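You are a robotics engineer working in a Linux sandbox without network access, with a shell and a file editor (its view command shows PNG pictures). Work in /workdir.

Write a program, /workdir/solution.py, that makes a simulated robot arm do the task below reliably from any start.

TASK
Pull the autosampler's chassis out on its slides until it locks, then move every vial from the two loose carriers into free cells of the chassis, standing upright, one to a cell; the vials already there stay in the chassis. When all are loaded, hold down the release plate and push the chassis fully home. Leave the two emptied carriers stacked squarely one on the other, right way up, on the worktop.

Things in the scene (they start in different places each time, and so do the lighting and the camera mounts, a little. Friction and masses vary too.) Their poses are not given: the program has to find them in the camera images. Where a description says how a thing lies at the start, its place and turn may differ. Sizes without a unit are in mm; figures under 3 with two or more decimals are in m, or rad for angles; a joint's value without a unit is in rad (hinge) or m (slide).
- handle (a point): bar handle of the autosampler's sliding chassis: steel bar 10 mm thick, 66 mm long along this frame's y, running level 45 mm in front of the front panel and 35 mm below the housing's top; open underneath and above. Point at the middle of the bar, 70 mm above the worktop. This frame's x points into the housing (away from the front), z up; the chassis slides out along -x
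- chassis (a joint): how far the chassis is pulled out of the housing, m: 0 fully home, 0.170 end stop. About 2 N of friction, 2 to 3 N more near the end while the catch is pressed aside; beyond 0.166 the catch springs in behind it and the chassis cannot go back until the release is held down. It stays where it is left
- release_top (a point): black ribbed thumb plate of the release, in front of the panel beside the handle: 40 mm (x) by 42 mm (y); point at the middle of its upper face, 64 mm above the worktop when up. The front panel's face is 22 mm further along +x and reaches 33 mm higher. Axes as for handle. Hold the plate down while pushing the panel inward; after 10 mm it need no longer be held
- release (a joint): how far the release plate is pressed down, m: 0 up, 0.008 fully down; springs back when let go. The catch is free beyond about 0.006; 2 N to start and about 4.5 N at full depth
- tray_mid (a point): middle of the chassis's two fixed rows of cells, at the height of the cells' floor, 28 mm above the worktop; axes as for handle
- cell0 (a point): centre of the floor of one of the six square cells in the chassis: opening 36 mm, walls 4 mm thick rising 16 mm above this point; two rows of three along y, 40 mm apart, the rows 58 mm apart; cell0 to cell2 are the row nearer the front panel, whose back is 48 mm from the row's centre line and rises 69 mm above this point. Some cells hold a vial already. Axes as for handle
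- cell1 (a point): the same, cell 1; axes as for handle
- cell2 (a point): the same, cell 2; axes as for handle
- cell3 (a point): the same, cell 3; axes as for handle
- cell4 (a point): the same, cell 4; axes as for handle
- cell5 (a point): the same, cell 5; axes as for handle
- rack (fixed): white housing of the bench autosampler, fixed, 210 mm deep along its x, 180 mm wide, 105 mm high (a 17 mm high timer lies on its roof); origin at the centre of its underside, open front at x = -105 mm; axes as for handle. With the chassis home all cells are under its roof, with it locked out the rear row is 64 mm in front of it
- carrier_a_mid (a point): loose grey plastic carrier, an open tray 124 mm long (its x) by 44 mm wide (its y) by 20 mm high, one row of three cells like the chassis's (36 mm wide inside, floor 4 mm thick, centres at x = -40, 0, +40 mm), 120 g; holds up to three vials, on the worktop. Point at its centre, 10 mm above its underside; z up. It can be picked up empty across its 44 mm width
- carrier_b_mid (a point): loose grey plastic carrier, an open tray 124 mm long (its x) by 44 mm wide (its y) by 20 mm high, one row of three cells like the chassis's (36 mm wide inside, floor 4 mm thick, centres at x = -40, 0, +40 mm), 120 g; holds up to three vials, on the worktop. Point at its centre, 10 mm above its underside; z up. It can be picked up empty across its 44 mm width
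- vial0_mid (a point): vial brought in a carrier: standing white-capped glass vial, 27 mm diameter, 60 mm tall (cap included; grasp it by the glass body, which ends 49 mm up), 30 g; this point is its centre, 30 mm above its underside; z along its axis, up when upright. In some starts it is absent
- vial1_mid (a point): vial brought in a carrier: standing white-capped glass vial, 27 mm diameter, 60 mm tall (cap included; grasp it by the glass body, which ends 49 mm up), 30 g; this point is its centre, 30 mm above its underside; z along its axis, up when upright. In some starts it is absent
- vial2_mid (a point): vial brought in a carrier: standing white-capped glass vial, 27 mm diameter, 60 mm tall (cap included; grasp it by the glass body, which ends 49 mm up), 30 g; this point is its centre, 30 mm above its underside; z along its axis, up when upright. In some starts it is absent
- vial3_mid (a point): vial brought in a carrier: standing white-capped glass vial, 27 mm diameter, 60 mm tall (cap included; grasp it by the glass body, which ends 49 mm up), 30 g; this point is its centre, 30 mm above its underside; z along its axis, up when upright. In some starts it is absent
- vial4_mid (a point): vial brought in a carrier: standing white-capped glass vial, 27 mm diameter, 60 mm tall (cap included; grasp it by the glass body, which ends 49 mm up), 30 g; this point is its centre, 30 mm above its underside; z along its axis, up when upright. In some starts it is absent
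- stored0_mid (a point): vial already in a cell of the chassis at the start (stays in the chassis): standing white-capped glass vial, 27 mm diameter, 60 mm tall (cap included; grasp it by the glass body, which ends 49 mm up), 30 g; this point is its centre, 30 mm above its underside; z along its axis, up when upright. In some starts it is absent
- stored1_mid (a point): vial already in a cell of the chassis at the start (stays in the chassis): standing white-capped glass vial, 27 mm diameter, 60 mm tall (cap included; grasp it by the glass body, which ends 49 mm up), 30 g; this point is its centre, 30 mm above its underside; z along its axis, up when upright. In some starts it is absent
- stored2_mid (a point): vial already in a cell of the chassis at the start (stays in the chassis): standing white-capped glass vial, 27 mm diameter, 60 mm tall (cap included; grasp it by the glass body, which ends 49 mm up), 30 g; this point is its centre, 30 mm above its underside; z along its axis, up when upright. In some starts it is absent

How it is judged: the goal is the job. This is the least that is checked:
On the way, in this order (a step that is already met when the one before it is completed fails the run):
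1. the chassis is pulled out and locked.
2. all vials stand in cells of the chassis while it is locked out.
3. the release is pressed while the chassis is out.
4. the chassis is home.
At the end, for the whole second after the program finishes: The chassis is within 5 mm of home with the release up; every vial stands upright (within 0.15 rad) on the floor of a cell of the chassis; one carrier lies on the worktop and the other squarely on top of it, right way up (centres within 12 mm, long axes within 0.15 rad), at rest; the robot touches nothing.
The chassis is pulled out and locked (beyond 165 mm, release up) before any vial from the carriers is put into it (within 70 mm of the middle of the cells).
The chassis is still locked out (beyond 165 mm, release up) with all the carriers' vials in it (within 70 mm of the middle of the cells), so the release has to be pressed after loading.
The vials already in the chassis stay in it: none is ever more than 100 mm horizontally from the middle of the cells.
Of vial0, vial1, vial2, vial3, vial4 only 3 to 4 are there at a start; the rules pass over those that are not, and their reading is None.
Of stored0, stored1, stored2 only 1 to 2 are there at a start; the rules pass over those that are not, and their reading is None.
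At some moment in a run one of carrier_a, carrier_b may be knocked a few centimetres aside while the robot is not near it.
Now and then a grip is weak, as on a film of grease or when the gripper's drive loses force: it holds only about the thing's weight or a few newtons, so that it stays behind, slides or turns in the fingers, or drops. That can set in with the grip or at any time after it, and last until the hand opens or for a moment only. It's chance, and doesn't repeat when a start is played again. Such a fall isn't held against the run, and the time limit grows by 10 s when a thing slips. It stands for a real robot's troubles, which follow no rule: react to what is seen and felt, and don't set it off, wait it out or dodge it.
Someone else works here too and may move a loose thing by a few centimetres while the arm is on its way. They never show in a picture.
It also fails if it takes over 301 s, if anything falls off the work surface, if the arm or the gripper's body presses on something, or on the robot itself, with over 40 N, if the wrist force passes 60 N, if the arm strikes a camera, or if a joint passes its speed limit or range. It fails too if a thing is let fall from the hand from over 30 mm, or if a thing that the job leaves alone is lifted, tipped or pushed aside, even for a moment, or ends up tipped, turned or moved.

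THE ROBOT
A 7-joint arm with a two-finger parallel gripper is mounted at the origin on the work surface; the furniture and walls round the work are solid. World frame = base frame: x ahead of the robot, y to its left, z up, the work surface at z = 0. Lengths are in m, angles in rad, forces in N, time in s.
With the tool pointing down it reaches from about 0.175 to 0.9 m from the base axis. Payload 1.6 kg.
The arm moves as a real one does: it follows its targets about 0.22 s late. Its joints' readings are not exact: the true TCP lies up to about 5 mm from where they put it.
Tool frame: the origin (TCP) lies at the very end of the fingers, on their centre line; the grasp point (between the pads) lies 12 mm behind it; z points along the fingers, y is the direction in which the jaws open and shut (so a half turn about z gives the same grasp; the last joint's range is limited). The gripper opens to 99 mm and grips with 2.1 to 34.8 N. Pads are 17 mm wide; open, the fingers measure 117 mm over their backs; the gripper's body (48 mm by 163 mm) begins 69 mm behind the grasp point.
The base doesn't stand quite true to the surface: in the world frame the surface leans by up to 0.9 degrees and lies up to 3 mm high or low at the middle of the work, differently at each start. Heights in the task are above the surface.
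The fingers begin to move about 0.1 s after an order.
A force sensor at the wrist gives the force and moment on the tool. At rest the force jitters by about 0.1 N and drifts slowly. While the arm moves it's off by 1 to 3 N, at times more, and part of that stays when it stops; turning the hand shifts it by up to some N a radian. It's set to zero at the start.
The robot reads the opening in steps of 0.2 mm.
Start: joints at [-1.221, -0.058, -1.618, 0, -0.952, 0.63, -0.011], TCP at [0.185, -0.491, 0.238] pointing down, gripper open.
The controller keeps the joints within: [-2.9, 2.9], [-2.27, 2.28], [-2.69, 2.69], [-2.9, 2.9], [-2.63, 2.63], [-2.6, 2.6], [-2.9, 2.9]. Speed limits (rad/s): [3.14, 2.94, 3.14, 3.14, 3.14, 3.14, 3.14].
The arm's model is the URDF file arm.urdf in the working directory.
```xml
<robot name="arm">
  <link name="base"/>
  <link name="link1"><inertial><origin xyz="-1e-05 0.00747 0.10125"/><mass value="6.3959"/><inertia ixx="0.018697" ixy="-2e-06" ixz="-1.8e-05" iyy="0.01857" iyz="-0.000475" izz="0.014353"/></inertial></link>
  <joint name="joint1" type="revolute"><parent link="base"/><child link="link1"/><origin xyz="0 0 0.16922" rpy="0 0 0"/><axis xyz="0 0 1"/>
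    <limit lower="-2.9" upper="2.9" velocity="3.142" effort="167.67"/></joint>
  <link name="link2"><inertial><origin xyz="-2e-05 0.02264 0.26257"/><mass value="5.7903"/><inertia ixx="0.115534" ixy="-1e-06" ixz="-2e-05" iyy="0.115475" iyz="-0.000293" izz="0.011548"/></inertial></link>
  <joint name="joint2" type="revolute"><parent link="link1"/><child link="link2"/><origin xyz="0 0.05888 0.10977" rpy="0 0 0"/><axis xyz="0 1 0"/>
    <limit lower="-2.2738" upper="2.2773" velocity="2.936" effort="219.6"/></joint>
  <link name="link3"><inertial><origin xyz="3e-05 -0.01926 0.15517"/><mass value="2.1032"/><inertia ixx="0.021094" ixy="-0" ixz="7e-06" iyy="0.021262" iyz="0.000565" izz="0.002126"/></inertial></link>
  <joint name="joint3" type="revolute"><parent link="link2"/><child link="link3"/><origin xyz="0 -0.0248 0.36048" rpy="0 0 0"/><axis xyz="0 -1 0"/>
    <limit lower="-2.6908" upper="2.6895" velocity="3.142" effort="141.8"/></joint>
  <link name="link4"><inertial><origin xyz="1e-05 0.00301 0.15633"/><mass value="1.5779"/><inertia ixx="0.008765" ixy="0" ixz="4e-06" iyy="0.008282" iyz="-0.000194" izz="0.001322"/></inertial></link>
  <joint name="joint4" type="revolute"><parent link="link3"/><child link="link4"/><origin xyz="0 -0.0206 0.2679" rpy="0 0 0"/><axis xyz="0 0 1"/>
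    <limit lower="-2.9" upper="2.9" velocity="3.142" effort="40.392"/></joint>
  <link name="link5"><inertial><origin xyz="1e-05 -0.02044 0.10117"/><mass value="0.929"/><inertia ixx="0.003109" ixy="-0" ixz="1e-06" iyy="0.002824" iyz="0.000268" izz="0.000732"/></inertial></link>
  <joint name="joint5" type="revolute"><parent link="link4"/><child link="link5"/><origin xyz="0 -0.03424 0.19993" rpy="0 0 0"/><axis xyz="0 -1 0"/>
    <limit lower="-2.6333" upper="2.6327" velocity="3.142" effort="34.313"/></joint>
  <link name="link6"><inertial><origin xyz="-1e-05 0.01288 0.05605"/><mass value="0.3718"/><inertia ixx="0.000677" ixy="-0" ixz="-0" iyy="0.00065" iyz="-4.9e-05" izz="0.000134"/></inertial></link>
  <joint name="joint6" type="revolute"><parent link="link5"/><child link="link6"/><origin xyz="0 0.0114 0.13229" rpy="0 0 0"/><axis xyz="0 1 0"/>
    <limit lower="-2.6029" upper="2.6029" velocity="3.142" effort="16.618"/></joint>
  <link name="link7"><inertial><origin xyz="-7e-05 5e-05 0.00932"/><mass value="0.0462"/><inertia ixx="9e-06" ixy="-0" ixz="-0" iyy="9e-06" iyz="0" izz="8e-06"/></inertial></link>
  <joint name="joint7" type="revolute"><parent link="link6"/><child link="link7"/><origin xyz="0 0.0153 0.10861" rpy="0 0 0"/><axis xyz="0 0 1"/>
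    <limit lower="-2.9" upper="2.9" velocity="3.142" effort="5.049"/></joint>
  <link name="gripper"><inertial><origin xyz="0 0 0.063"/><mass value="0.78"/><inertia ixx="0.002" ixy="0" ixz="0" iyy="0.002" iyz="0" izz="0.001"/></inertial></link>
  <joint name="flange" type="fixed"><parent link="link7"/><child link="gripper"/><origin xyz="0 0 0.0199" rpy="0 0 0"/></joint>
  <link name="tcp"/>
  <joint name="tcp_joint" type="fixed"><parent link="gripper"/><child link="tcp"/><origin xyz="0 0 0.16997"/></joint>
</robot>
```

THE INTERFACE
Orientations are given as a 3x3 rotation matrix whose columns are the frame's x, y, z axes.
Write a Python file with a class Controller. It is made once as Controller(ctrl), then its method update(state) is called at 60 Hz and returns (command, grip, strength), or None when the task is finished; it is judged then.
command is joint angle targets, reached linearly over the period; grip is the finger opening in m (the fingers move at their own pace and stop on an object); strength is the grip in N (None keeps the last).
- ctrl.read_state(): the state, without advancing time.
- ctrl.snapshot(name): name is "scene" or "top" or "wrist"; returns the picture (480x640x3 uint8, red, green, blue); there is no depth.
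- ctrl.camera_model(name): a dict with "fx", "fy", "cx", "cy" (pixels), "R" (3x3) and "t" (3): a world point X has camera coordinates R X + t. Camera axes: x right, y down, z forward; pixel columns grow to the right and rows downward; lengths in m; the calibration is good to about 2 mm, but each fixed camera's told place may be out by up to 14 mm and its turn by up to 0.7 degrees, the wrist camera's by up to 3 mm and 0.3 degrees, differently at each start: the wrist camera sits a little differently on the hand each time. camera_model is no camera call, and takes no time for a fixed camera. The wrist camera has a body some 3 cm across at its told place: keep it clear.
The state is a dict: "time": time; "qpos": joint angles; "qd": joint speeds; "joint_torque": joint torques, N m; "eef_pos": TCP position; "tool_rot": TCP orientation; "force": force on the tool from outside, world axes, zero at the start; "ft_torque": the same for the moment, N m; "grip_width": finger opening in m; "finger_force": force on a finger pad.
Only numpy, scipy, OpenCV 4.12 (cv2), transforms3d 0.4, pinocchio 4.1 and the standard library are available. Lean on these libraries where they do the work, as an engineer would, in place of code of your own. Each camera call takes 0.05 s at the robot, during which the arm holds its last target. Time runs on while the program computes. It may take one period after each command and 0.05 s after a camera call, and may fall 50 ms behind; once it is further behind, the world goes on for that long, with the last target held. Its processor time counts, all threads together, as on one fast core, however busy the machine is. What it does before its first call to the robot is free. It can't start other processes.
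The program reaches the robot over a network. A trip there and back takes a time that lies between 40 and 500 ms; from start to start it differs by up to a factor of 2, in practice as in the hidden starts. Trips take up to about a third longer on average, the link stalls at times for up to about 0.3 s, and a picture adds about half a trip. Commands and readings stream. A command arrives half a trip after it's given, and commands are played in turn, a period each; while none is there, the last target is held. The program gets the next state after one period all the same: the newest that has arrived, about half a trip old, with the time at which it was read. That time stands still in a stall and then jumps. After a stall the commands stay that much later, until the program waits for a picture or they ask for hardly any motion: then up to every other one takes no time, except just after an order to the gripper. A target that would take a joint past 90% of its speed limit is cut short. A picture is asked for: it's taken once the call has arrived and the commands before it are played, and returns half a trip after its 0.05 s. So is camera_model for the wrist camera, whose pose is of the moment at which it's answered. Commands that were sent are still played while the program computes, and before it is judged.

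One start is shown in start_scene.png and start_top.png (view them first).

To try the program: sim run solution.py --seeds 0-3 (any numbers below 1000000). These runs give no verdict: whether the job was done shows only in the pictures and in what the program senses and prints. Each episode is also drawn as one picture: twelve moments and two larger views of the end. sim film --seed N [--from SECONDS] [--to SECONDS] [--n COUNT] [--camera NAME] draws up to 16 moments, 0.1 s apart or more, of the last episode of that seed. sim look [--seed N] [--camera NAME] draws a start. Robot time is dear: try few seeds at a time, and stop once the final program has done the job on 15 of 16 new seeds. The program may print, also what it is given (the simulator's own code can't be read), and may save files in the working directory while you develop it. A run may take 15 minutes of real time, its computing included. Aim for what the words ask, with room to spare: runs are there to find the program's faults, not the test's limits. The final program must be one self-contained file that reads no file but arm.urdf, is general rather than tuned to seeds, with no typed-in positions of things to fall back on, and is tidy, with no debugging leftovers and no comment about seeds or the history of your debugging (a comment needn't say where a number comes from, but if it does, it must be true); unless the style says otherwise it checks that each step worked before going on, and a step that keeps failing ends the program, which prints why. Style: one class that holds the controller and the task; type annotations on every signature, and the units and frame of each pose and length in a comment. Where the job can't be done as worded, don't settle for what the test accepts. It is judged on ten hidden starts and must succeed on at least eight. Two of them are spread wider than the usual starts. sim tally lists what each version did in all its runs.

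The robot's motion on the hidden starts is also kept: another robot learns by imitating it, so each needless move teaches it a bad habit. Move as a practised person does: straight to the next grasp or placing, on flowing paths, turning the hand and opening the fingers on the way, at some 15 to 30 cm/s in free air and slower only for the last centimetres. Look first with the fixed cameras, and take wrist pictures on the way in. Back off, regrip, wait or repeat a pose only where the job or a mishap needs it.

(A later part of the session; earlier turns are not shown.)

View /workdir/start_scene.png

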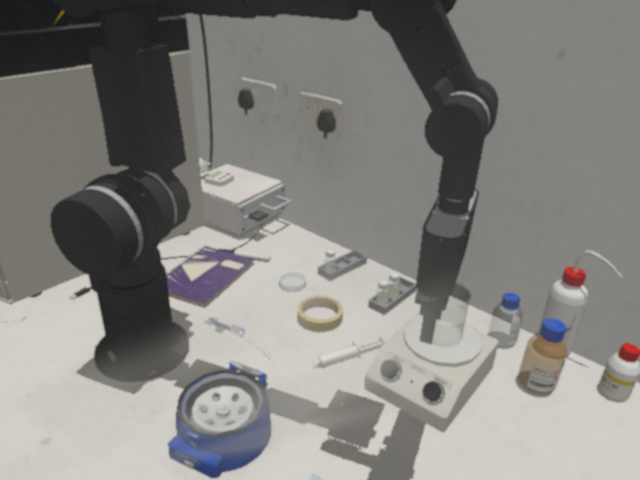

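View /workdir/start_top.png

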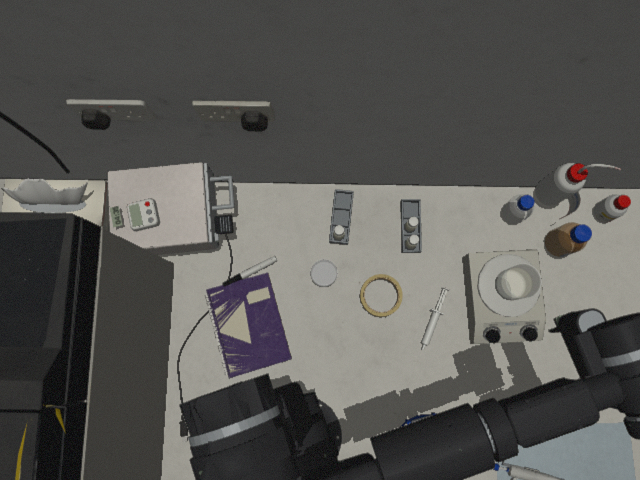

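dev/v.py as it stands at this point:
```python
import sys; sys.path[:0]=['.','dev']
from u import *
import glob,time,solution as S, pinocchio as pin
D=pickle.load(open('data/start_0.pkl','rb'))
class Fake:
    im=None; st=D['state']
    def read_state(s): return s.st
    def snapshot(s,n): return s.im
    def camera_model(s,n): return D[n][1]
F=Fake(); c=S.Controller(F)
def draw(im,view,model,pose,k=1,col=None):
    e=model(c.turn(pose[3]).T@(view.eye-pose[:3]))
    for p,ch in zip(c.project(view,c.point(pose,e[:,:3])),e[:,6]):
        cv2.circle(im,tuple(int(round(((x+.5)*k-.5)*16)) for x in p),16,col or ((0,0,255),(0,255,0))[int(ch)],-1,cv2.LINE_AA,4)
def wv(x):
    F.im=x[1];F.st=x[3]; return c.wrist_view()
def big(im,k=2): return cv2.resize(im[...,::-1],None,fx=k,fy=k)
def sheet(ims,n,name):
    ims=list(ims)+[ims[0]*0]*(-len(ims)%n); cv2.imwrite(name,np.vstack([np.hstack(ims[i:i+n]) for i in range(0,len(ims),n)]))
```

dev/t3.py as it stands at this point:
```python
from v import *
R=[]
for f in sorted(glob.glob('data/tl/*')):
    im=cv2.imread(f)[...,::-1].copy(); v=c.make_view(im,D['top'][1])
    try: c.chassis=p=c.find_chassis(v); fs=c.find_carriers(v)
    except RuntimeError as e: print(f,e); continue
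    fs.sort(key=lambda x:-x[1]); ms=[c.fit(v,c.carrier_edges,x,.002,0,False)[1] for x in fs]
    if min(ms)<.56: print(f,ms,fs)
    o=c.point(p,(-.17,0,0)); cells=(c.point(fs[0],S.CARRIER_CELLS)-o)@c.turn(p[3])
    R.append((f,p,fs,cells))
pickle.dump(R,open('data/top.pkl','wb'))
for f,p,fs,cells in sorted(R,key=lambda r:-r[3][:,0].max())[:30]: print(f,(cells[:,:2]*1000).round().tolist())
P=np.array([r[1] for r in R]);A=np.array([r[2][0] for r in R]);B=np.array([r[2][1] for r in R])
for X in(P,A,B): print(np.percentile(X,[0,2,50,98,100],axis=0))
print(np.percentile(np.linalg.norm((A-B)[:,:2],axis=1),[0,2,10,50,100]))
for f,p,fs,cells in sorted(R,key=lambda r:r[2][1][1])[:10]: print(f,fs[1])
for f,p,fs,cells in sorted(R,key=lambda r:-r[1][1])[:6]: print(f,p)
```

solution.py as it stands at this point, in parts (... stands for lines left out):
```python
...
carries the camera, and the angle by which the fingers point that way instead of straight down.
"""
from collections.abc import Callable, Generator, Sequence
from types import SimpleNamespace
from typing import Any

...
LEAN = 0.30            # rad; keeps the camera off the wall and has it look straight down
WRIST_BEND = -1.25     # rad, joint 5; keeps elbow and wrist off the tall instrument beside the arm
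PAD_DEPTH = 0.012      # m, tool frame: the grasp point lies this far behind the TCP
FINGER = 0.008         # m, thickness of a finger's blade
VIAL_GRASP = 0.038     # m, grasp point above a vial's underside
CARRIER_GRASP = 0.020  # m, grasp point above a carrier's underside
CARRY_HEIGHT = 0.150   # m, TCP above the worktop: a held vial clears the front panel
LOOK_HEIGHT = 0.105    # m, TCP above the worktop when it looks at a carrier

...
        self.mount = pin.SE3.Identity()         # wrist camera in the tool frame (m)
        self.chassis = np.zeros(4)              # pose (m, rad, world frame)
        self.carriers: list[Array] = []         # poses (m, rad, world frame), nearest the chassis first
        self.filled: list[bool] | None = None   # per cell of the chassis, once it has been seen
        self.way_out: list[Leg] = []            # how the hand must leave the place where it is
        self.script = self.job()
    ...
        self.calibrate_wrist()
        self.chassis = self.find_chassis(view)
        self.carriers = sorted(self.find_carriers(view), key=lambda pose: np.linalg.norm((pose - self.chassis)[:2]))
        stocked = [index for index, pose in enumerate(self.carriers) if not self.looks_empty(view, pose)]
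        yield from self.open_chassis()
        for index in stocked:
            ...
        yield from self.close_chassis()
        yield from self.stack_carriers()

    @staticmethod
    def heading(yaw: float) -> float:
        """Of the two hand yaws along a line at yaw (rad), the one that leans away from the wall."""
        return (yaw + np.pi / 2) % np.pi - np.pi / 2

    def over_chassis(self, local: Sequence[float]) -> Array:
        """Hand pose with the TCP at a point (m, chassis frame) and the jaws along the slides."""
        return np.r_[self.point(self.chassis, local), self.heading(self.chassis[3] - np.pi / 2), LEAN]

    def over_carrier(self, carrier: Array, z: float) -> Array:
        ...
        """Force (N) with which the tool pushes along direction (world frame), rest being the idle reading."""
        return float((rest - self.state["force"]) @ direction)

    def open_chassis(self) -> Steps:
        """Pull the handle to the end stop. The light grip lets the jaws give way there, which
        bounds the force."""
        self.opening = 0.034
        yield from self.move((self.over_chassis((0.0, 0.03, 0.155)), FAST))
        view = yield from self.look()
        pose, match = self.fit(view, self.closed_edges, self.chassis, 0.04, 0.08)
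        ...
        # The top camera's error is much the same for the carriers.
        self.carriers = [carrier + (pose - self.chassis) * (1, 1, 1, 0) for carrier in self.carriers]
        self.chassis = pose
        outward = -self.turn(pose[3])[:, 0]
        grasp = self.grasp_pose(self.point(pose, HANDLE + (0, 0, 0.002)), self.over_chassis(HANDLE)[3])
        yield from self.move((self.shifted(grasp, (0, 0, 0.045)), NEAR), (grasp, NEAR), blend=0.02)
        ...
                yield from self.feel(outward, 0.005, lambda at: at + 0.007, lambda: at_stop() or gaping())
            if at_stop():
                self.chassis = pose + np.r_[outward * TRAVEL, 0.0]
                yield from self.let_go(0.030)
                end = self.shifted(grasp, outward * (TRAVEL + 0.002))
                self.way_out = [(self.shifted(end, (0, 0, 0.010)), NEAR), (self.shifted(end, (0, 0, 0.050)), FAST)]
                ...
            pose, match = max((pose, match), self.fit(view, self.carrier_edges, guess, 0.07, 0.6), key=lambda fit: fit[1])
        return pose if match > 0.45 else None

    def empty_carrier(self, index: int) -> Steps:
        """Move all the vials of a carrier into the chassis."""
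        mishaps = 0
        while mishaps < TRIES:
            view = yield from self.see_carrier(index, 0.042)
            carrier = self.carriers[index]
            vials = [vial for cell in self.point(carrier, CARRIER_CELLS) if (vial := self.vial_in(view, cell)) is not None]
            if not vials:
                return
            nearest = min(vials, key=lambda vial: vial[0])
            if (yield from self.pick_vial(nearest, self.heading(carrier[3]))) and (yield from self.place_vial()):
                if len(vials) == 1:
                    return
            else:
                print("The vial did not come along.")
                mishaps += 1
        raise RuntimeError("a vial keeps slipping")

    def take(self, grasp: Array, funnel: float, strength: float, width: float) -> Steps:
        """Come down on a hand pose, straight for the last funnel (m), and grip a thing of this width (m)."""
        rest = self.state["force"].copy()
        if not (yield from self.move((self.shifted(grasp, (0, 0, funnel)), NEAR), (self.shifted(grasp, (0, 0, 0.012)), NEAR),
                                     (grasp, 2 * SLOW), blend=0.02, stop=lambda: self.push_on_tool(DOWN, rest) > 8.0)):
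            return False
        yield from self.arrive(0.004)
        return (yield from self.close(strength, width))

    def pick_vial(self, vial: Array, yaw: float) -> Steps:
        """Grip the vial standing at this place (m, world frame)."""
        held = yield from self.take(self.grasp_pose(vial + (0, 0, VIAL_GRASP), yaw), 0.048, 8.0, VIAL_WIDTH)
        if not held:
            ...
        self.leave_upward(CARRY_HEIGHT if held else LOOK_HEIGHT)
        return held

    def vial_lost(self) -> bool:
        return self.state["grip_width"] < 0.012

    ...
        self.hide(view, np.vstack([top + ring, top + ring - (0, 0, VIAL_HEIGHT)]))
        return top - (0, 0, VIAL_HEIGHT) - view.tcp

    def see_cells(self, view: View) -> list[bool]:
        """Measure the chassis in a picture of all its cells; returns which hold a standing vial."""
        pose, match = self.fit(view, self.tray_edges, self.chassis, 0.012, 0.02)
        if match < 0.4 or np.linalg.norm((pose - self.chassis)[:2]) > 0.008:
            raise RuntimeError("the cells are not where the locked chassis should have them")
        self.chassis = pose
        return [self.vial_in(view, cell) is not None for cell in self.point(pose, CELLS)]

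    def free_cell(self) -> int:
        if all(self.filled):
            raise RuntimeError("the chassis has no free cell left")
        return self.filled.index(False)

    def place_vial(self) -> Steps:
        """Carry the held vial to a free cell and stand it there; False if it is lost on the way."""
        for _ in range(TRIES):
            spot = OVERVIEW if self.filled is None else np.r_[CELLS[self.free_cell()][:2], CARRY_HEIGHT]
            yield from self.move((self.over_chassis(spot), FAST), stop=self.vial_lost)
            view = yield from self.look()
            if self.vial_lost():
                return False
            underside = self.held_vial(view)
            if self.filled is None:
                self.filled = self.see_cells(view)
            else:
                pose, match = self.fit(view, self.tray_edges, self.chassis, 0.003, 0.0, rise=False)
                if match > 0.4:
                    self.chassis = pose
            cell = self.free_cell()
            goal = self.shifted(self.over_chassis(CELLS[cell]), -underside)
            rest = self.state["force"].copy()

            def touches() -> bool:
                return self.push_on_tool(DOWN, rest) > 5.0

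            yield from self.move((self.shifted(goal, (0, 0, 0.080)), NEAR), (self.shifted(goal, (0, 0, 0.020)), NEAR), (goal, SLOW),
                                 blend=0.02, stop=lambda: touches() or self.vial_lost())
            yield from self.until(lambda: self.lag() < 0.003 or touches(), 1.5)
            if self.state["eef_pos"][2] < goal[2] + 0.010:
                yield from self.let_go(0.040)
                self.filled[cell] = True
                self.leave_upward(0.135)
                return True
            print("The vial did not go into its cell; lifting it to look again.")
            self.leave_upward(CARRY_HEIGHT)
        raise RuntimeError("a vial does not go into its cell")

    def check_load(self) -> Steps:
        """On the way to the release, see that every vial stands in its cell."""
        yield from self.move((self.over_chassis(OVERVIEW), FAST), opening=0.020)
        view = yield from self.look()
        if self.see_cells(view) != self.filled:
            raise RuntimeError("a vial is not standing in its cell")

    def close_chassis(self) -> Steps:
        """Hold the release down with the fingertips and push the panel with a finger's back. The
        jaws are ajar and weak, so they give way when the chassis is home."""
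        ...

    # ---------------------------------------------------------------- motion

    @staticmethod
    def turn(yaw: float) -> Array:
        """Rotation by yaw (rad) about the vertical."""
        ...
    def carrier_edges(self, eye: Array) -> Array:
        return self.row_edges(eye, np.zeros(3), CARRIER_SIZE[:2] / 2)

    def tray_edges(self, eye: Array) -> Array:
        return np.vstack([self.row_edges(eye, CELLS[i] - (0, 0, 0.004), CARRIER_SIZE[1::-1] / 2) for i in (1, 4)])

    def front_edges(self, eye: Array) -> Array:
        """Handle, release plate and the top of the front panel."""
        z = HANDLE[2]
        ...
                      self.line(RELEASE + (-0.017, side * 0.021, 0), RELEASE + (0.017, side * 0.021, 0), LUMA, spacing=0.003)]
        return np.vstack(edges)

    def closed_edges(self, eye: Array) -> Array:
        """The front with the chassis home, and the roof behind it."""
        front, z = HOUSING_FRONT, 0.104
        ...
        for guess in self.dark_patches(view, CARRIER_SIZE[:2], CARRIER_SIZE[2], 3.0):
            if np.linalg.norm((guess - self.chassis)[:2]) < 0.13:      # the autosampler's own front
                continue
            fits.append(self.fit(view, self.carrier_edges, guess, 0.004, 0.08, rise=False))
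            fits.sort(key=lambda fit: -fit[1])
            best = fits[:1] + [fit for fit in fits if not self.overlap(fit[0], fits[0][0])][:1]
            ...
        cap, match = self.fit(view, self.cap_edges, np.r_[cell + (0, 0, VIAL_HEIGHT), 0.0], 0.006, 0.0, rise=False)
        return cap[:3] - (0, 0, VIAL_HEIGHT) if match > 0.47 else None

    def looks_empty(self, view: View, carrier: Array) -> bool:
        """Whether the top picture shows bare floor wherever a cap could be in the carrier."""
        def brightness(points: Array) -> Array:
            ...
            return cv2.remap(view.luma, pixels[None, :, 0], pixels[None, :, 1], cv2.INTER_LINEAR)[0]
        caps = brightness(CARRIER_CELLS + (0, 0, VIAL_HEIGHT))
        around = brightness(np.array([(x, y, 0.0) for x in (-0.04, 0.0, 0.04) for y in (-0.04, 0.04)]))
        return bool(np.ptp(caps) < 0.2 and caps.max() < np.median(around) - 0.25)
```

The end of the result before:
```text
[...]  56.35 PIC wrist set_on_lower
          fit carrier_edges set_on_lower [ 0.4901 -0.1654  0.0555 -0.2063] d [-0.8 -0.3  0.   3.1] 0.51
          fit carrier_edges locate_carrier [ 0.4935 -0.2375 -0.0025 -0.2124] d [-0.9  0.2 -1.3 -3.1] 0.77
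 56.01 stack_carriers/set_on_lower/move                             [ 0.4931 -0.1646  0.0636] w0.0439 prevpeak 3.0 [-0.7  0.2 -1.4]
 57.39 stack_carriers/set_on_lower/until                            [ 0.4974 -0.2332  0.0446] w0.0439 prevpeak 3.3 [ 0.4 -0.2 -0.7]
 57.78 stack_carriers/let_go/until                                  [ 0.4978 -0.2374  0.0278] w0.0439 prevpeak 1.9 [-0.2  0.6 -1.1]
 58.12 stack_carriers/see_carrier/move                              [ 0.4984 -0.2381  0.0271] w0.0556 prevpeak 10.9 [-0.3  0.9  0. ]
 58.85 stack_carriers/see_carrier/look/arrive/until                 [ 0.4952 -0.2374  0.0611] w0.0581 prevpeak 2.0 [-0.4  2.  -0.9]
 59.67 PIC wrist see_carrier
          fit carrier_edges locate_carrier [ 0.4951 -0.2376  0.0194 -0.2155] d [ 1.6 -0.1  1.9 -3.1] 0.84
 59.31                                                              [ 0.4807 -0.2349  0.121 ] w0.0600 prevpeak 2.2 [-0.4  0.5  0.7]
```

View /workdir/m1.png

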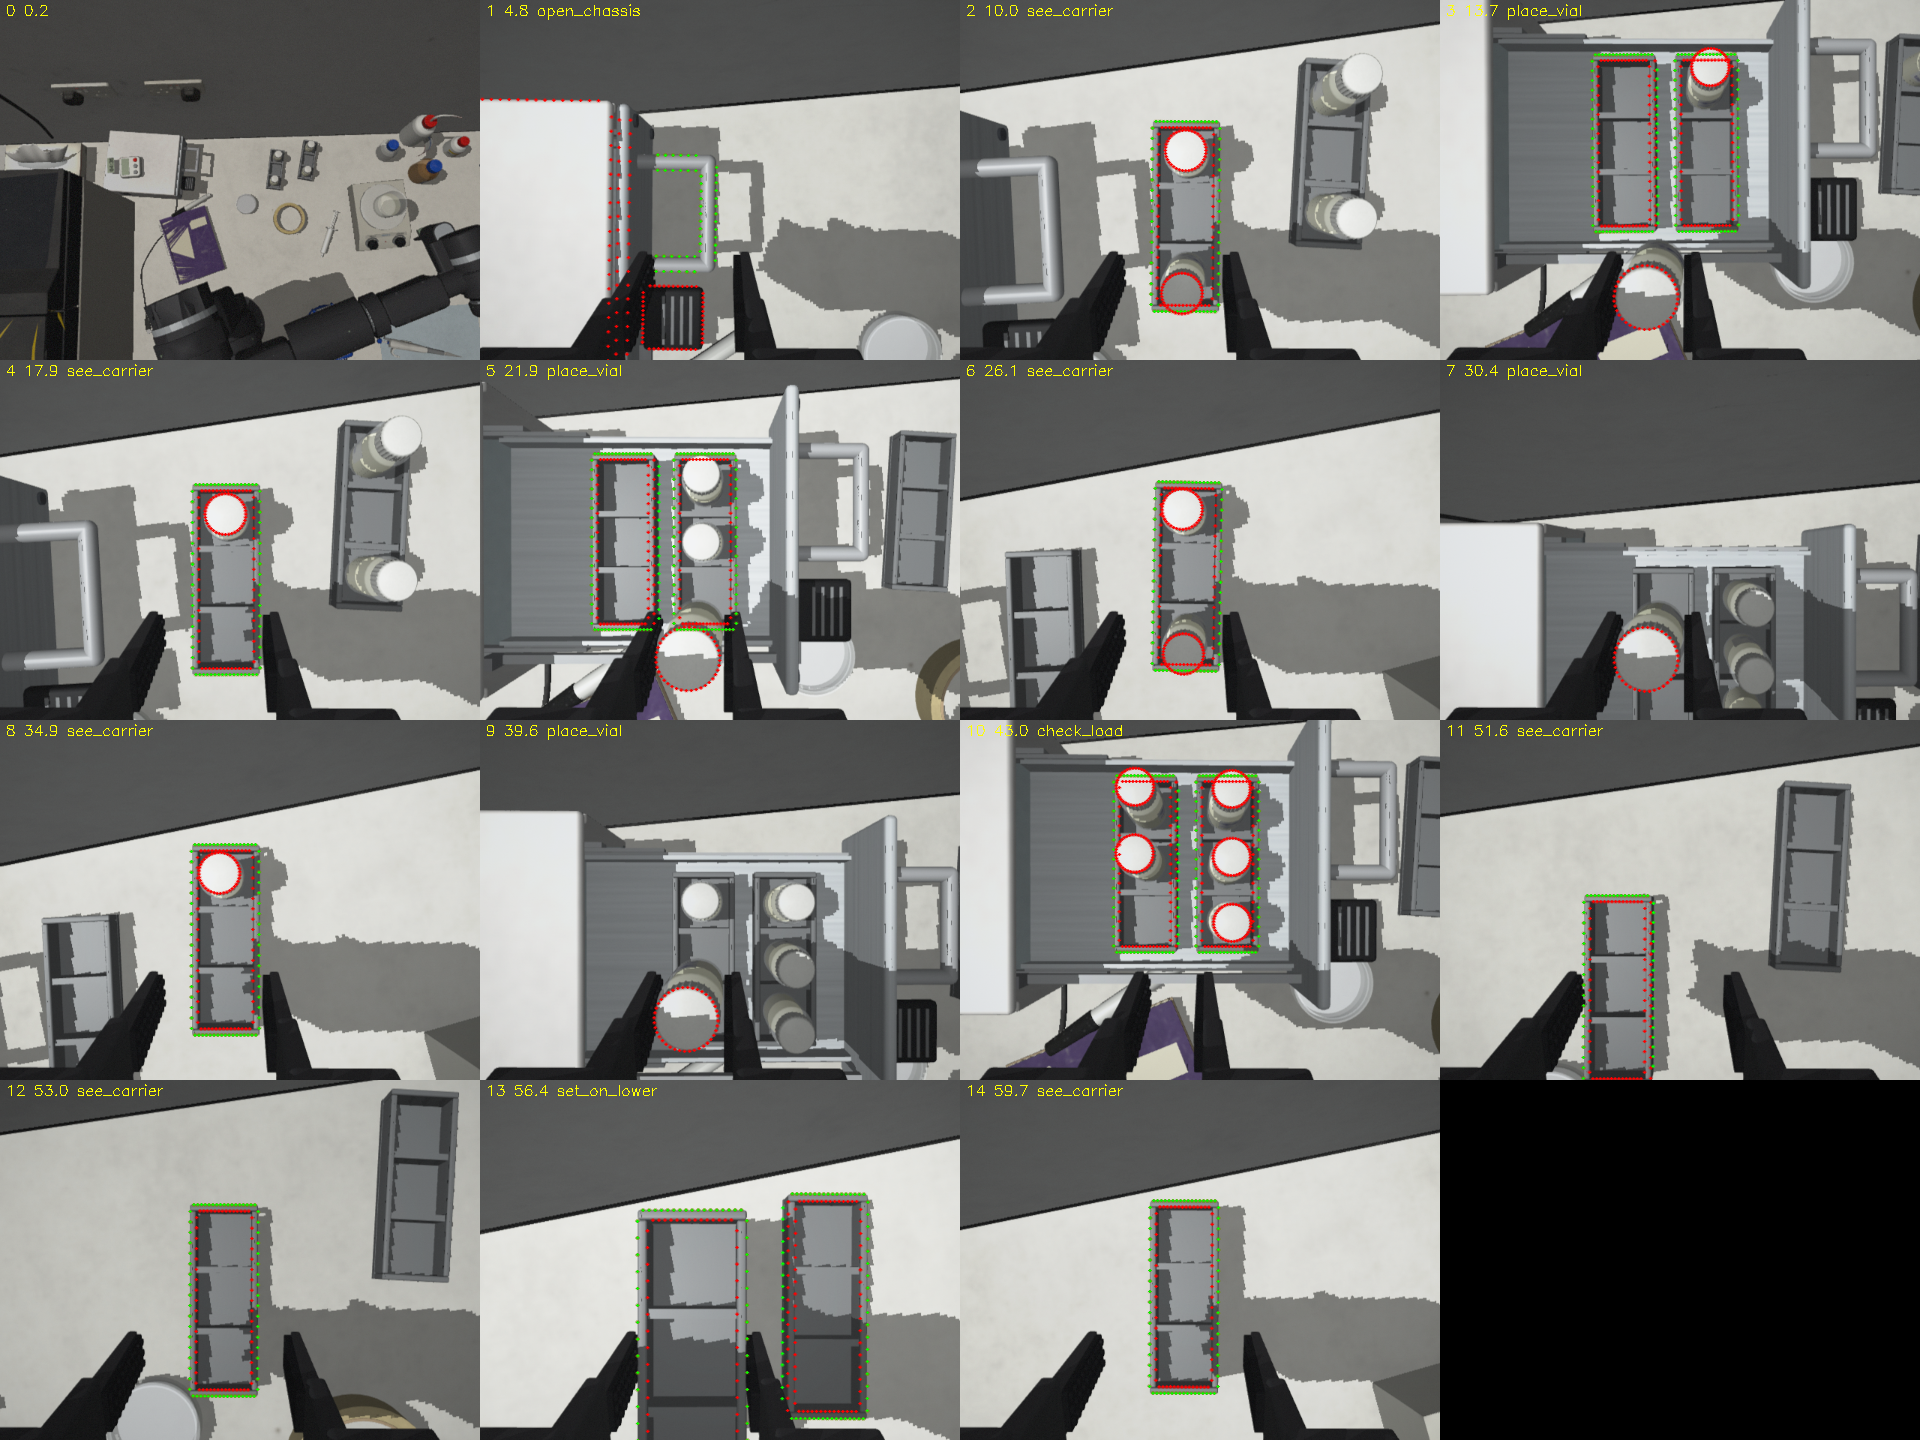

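```bash
cd /workdir; python - <<'E'
s=open('solution.py').read()
def rep(a,b):
    global s
    assert s.count(a)>=1,a
    s=s.replace(a,b)
def between(a,b,new):
    global s
    i=s.index(a); j=s.index(b,i); s=s[:i]+new+s[j:]
rep("VIAL_GRASP = 0.038 ","VIAL_GRASP = 0.041 ")
rep("CARRY_HEIGHT = 0.150 ","CARRY_HEIGHT = 0.152 ")
rep("guess, 0.004, 0.08, rise=False))","guess, 0.016, 0.13, rise=False))")
rep("        self.filled: list","        self.clutter = np.zeros((0, 3))         # points (m, world frame) where the worktop is not bare\n        self.filled: list")
between("        stocked = [","    @staticmethod\n    def heading",'''        stocked = [self.maybe_filled(view, pose) for pose in self.carriers]
        if self.in_the_way(self.carriers[0], stocked[0]):
            self.clutter = self.find_clutter(view)
            yield from self.clear_the_way()
        yield from self.open_chassis()
        for index in (0, 1):
            if stocked[index].any():
                yield from self.empty_carrier(index)
        yield from self.check_load()
        yield from self.close_chassis()
        yield from self.stack_carriers()

''')
rep("    def open_chassis(self)",'''    def correct(self, error: Array) -> None:
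        """Shift all that the top camera found by its error (m, world frame)."""
        self.chassis = self.chassis + np.r_[error, 0.0]
        self.carriers = [pose + np.r_[error, 0.0] for pose in self.carriers]
        self.clutter = self.clutter + error

    def in_the_way(self, carrier: Array, filled: Array, margin: float = 0.0) -> bool:
        """Whether the closed chassis, once out, would meet the carrier or leave the fingers no room
        beside the vials in its filled cells; margin (m) asks for more room."""
        cells = self.local(self.chassis, self.point(carrier, CARRIER_CELLS[filled])) + (TRAVEL, 0, 0)
        corners = self.local(self.chassis, self.point(carrier, self.box(CARRIER_SIZE))) + (TRAVEL, 0, 0)
        return bool(np.any(self.front_gap(cells) < 0.039 + margin) or corners[:, 0].max() > PANEL_FRONT - 0.015 - margin)

    def free_spot(self, start: Array, other: Array | None) -> Array | None:
        """The pose nearest start to which a carrier can be slid: out of the chassis's way, clear of
        the carrier at pose other, and over the least clutter."""
        outward, along = -self.turn(self.chassis[3])[:, 0], self.turn(self.chassis[3])[:, 1]
        square = self.heading(self.chassis[3] - np.pi / 2 - start[3])
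        clutter = self.clutter[np.linalg.norm((self.clutter - start[:3])[:, :2], axis=1) < 0.2]
        best, least = None, np.inf
        for out, aside, swing in product(np.arange(0.0, 0.125, 0.01), np.arange(-0.06, 0.065, 0.015), (0.0, square / 2, square)):
            step = np.r_[out * outward + aside * along, swing]
            cost = np.hypot(out, aside) + 0.03 * abs(swing)
            if cost > least or self.in_the_way(start + step, np.ones(3, bool), 0.008):
                continue
            if other is not None and self.carrier_gap(start + step, other) < 0.024:
                continue
            cost += 0.001 * sum(np.sum(self.box_gap(self.local(start + share * step, clutter), CARRIER_SIZE) < 0.008)
                                for share in (0.5, 1.0))
            if cost < least:
                best, least = start + step, cost
        return best

    def clear_the_way(self) -> Steps:
        """Slide the first carrier out of the chassis's way, and the second before it if need be."""
        near, far = self.carriers
        steps = {}
        if (goal := self.free_spot(near, far)) is None:
            goal = self.free_spot(near, None)
            if goal is None or (far_goal := self.free_spot(far, goal)) is None:
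                raise RuntimeError("there is no room for the carrier that stands in the chassis's way")
            steps[1] = far_goal - far
        steps[0] = goal - near
        for index, step in steps.items():
            told = self.carriers[index]
            yield from self.see_carrier(index, 0.060)
            seen = self.carriers[index]
            self.correct(np.clip((seen - told)[:3], -0.025, 0.025))
            goal, self.carriers[index] = np.r_[self.carriers[index][:3] - (seen - told)[:3], told[3]] + step, seen
            yield from self.slide_carrier(index, goal)

    def slide_carrier(self, index: int, goal: Array) -> Steps:
        """Move the carrier under the hand to the pose goal, skimming the worktop."""
        for _ in range(TRIES):
            pose = self.carriers[index]
            yaw, swing = self.heading(pose[3]), self.heading(goal[3] - pose[3])
            moved = yield from self.take(self.grasp_pose(self.point(pose, (0, 0, CARRIER_GRASP)), yaw), 0.065, 18.0, CARRIER_SIZE[1])
            if moved:
                end = self.grasp_pose(np.r_[goal[:2], pose[2] + CARRIER_GRASP], yaw + swing)
                yield from self.move((self.shifted(self.hand, (0, 0, 0.005)), SLOW), (self.shifted(end, (0, 0, 0.005)), NEAR),
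                                     (self.shifted(end, (0, 0, 0.0005)), SLOW), blend=0.01)
                yield from self.arrive()
                moved = self.holds(CARRIER_SIZE[1]) and not self.grip_weak()
                self.carriers[index] = np.r_[goal[:2], pose[2], pose[3] + swing]
            yield from self.let_go(0.058)
            self.leave_upward(0.11)
            if moved:
                return
            print("The grip on the carrier failed; looking again.")
            yield from self.see_carrier(index, 0.060)
            if np.linalg.norm((self.carriers[index] - goal)[:2]) < 0.008:
                return
        raise RuntimeError("the carrier cannot be slid aside")

    def open_chassis(self)''')
between("        self.opening = 0.034\n","        outward = -self.turn(pose",'''        yield from self.move((self.over_chassis((0.0, 0.03, 0.155)), FAST), opening=0.034)
        view = yield from self.look()
        pose, match = self.fit(view, self.closed_edges, self.chassis, 0.05, 0.08)
        if match < 0.4:
            raise RuntimeError("the wrist camera does not find the handle")
        self.correct((pose - self.chassis)[:3])
        self.chassis = pose
''')
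rep("yield from self.let_go(0.030)","yield from self.let_go(0.028)")
between("    def empty_carrier","    def take(",'''    def empty_carrier(self, index: int) -> Steps:
        """Move all the vials of a carrier into the chassis."""
        mishaps, left = 0, 0
        while mishaps < TRIES:
            view = yield from self.see_carrier(index, VIAL_OPENING)
            vials = self.vials_in(view, self.carriers[index])
            if len(vials) < left:
                left -= 1
                yield from self.recover_vial()
                continue
            if not vials:
                return
            left = len(vials)
            if (yield from self.pick_vial(vials, self.carriers[1 - index])) and (yield from self.place_vial()):
                left -= 1
                if left == 0:
                    return
            else:
                print("The vial slipped from the fingers.")
                mishaps += 1
        raise RuntimeError("a vial keeps slipping")

    def recover_vial(self) -> Steps:
        yield from self.move((self.over_chassis(OVERVIEW), FAST))
        view = yield from self.look()
        self.ctrl.snapshot("top")
        raise RuntimeError("a vial fell")

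''')
between("    def pick_vial","    def vial_lost",'''    def pick_vial(self, vials: list[Array], other: Array) -> Steps:
        """Grip one of the vials standing at these places (m, world frame), the carrier at pose other
        being nearby. Prefers the vial nearest the robot and the yaw at which it is put down."""
        square = self.over_chassis(TRAY_MID)[3]
        choices = []
        for rank, vial in enumerate(sorted(vials, key=lambda vial: vial[0])):
            neighbours = np.array([v for v in vials if v is not vial] + list(self.point(other, CARRIER_CELLS)))
            # Lean no more than the wall asks for: the hand's back then clears the tall things in front.
            cell = CELLS[0 if self.filled is None else self.free_cell(vial)]
            lean = np.interp(max(vial[0], self.point(self.chassis, cell)[0]), (0.47, 0.53), (LEAN / 2, LEAN))
            for swing in np.arange(-14, 15) * 0.1:
                grasp = self.grasp_pose(vial + (0, 0, VIAL_GRASP), square + swing, lean)
                fingers = self.point(grasp[:4], [(x, side * (VIAL_OPENING / 2 + y), 0.0) for side in (-1, 1)
                                                 for x in (-0.011 - 0.04 * lean, 0.0, 0.009) for y in (0.0, FINGER + 0.001)])
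                room = min(self.front_gap(self.local(self.chassis, fingers)).min(),
                           np.linalg.norm((fingers[:, None] - neighbours)[..., :2], axis=2).min() - VIAL_WIDTH / 2)
                if room > -0.002 and self.front_gap(self.local(self.chassis, vial)) > VIAL_WIDTH / 2:
                    choices.append((abs(swing) + 0.2 * rank + 300 * max(0.0, 0.004 - room), grasp))
        if not choices:
            raise RuntimeError("the fingers have no room beside the vials")
        held = yield from self.take(min(choices, key=lambda choice: choice[0])[1], 0.046, 8.0, VIAL_WIDTH)
        if not held:
            yield from self.let_go(VIAL_OPENING)
        self.leave_upward(CARRY_HEIGHT if held else LOOK_HEIGHT)
        return held

    def grip_weak(self) -> bool:
        return self.state["finger_force"] < 0.5 * self.strength

''')
rep("FINGER = 0.008 ","VIAL_OPENING = 0.040   # m, the jaws as they come down round a vial\nFINGER = 0.008 ")
between("    def see_cells","    def check_load",'''    def see_cells(self, view: View) -> list[bool]:
        """Measure the chassis in a picture of all its cells; returns which hold a standing vial."""
        pose, match = self.fit(view, self.open_edges, self.chassis, 0.005, 0.01)
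        if match < 0.35:
            raise RuntimeError("the cells are not where the locked chassis should have them")
        self.chassis = pose
        return [self.vial_in(view, cell) is not None for cell in self.point(pose, CELLS)]

    def free_cell(self, vial: Array) -> int:
        """The free cell nearest a vial at this place (m, world frame)."""
        if all(self.filled):
            raise RuntimeError("the chassis has no free cell left")
        away = np.abs(self.point(self.chassis, CELLS) - vial) @ (1.0, 0.2, 0.0)
        return int(np.argmin(np.where(self.filled, np.inf, away)))

    def place_vial(self) -> Steps:
        """Carry the held vial to a free cell and stand it there; False if it is lost on the way."""
        origin, lean = self.hand[:3].copy(), self.hand[4]
        for _ in range(TRIES):
            spot = OVERVIEW if self.filled is None else np.r_[CELLS[self.free_cell(origin)][:2], CARRY_HEIGHT]
            yield from self.move((self.over_chassis(spot, lean), FAST), stop=self.vial_lost)
            if self.vial_lost():
                break
            view = yield from self.look()
            if self.vial_lost():
                break
            underside = self.held_vial(view)
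            if self.filled is None:
                self.filled = self.see_cells(view)
            cell = self.free_cell(origin)
            goal = self.shifted(self.over_chassis(CELLS[cell], lean), -underside)
            rest = self.state["force"].copy()

            def touches() -> bool:
                return self.push_on_tool(DOWN, rest) > 5.0

            yield from self.move((self.shifted(goal, (0, 0, 0.080)), NEAR), (self.shifted(goal, (0, 0, 0.020)), NEAR), (goal, SLOW),
                                 blend=0.02, stop=lambda: touches() or self.vial_lost())
            yield from self.until(lambda: self.lag() < 0.003 or touches(), 1.5)
            if self.vial_lost():
                break
            if self.state["eef_pos"][2] < goal[2] + 0.010:
                yield from self.let_go(VIAL_OPENING)
                self.filled[cell] = True
                self.leave_upward(0.135)
                return True
            print("The vial did not go into its cell; lifting it to look again.")
            self.leave_upward(CARRY_HEIGHT)
        else:
            raise RuntimeError("a vial does not go into its cell")
        self.opening = VIAL_OPENING
        self.leave_upward(0.135)
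        return False

''')
rep("def over_chassis(self, local: Sequence[float])","def over_chassis(self, local: Sequence[float], lean: float = LEAN)")
rep("self.heading(self.chassis[3] - np.pi / 2), LEAN]","self.heading(self.chassis[3] - np.pi / 2), lean]")
rep("    @staticmethod\n    def tool_rotation",'''    def local(self, pose: Array, points: Array) -> Array:
        """World points (m) in the frame of the thing at pose."""
        return (points - pose[:3]) @ self.turn(pose[3])

    @staticmethod
    def box_gap(points: Array, size: Sequence[float]) -> Array:
        """Distance (m), seen from above, of points (m) from a box of this size (m) about the origin."""
        beyond = np.abs(points[..., :2]) - np.asarray(size)[:2] / 2
        return np.linalg.norm(np.maximum(beyond, 0.0), axis=-1) + np.minimum(beyond.max(axis=-1), 0.0)

    def front_gap(self, points: Array) -> Array:
        """Distance (m), seen from above, of points (m, chassis frame) from the handle, the release
        plate and the chassis behind them."""
        return np.minimum(self.box_gap(points - (0.045, 0.027, 0.0), (0.100, 0.130)),
                          self.box_gap(points - (PANEL_FRONT + 0.2, TRAY_MID[1], 0.0), (0.4, 0.18)))

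    def carrier_gap(self, a: Array, b: Array) -> float:
        """Room (m) between carriers at these two poses."""
        outline = np.array([(x, y, 0.0) for x in (-0.5, 0.0, 0.5) for y in (-0.5, 0.5)]) * CARRIER_SIZE
        return min(self.box_gap(self.local(p, self.point(q, outline)), CARRIER_SIZE).min() for p, q in ((a, b), (b, a)))

    @staticmethod
    def tool_rotation''')
rep("    def closed_edges",'''    def open_edges(self, eye: Array) -> Array:
        """The two rows of cells and the front."""
        rows = [self.row_edges(eye, CELLS[i] - (0, 0, 0.004), CARRIER_SIZE[1::-1] / 2) for i in (1, 4)]
        return np.vstack([*rows, self.front_edges(eye)])

    def closed_edges''')
between("    def tray_edges","    def front_edges","")
between("    def looks_empty","XXXX" if 0 else "        return bool(np.ptp",'''    def vials_in(self, view: View, carrier: Array) -> list[Array]:
        """Undersides (m, world frame) of the vials standing in the carrier at this pose."""
        return [vial for cell in self.point(carrier, CARRIER_CELLS) if (vial := self.vial_in(view, cell)) is not None]

    def find_clutter(self, view: View) -> Array:
        """Points of the worktop (m, world frame), off the carriers, that show an edge or a strong colour."""
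        points = np.array(list(product(np.arange(0.2, 0.7, 0.003), np.arange(-0.5, 0.3, 0.003), [0.01])))
        u, v = np.clip(self.project(view, points).round().astype(int), 0, np.subtract(view.luma.shape[::-1], 1)).T
        edge = view.distances.reshape(2, BINS, *view.luma.shape)[LUMA][:, v, u].min(axis=0) < 0.5
        colour = np.abs(view.tint[v, u] - np.median(view.tint[v, u])) > 0.2
        off = np.all([self.box_gap(self.local(pose, points), CARRIER_SIZE) > 0.015 for pose in self.carriers], axis=0)
        return np.vstack([points[edge & off], points[colour & off]])

    def maybe_filled(self, view: View, carrier: Array) -> Array:
        """Per cell of the carrier at this pose: False if the top picture surely shows no cap there."""
        def brightness(points: Array) -> Array:
            pixels = self.project(view, self.point(carrier, points)).astype(np.float32)
            return cv2.remap(view.luma, pixels[None, :, 0], pixels[None, :, 1], cv2.INTER_LINEAR)[0]
        caps = brightness(CARRIER_CELLS + (0, 0, VIAL_HEIGHT))
        around = brightness(np.array([(x, y, 0.0) for x in (-0.04, 0.0, 0.04) for y in (-0.04, 0.04)]))
''')
s=s[:s.index("        return bool(np.ptp")]+"        self.dbg=(caps-around.min(),[self.fit(view,self.cap_edges,np.r_[c+(0,0,.06),0],.004,0,False)[1] for c in self.point(carrier,CARRIER_CELLS)])\n        return caps > around.min() - 0.25\n"
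rep("from types import","from itertools import product\nfrom types import")
open('solution.py','w').write(s)
E
cat > dev/t3.py <<'E'
from v import *
ims=[];dbg=[]
for f in sorted(glob.glob('data/tl/*')):
    im=cv2.imread(f)[...,::-1].copy(); v=c.make_view(im,D['top'][1])
    try: c.chassis=p=c.find_chassis(v); fs=c.find_carriers(v)
    except RuntimeError as e: print(f,e); continue
    fs.sort(key=lambda x:-x[1]); c.carriers=fs; ms=[c.fit(v,c.carrier_edges,x,.002,0,False)[1] for x in fs]
    if min(ms)<.56: print(f,ms,fs)
    st=[]
    for x in fs: st.append(c.maybe_filled(v,x)); dbg+=list(zip(*getattr(c,'dbg',([],[]))))
    if not 3<=np.sum(st)<=4: print('count',f,st)
    if c.in_the_way(fs[0],st[0]):
        t=time.process_time(); c.clutter=c.find_clutter(v); g=c.free_spot(fs[0],fs[1]); g2=None
        if g is None: g=c.free_spot(fs[0],None); g2=c.free_spot(fs[1],g)
        print('slide',f,g-fs[0],None if g2 is None else g2-fs[1],round(time.process_time()-t,2))
        o=big(im,1.5)
        for q in c.project(v,c.clutter): o[min(719,int(q[1]*1.5)),int(q[0]*1.5)]=(255,0,0)
        for x in (g,g2):
            if x is not None: draw(o,v,c.carrier_edges,x,1.5,(0,255,0))
        draw(o,v,c.front_edges,np.r_[c.point(p,(-.17,0,0)),p[3]],1.5,(0,0,255))
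        ims.append(o[250:490,400:730])
print(len(ims)); sheet(ims,6,'m1.png')
if dbg:
  o=np.full((500,700,3),255,'uint8')
  for a,b in dbg: cv2.circle(o,(int(350+a*300),int(500-b*500)),2,(0,0,0),-1)
  cv2.line(o,(275,0),(275,500),(0,0,255));cv2.line(o,(0,250),(700,250),(0,0,255));cv2.imwrite('m2.png',o)
E
python dev/t3.py
```

View /workdir/m1.png

View /workdir/m2.png

```text
Traceback (most recent call last):
  File "/workdir/dev/t3.py", line 15, in <module>
    print('slide',f,g-fs[0],None if g2 is None else g2-fs[1],round(time.process_time()-t,2))
                    ~^~~~~~
TypeError: unsupported operand type(s) for -: 'NoneType' and 'float'
```

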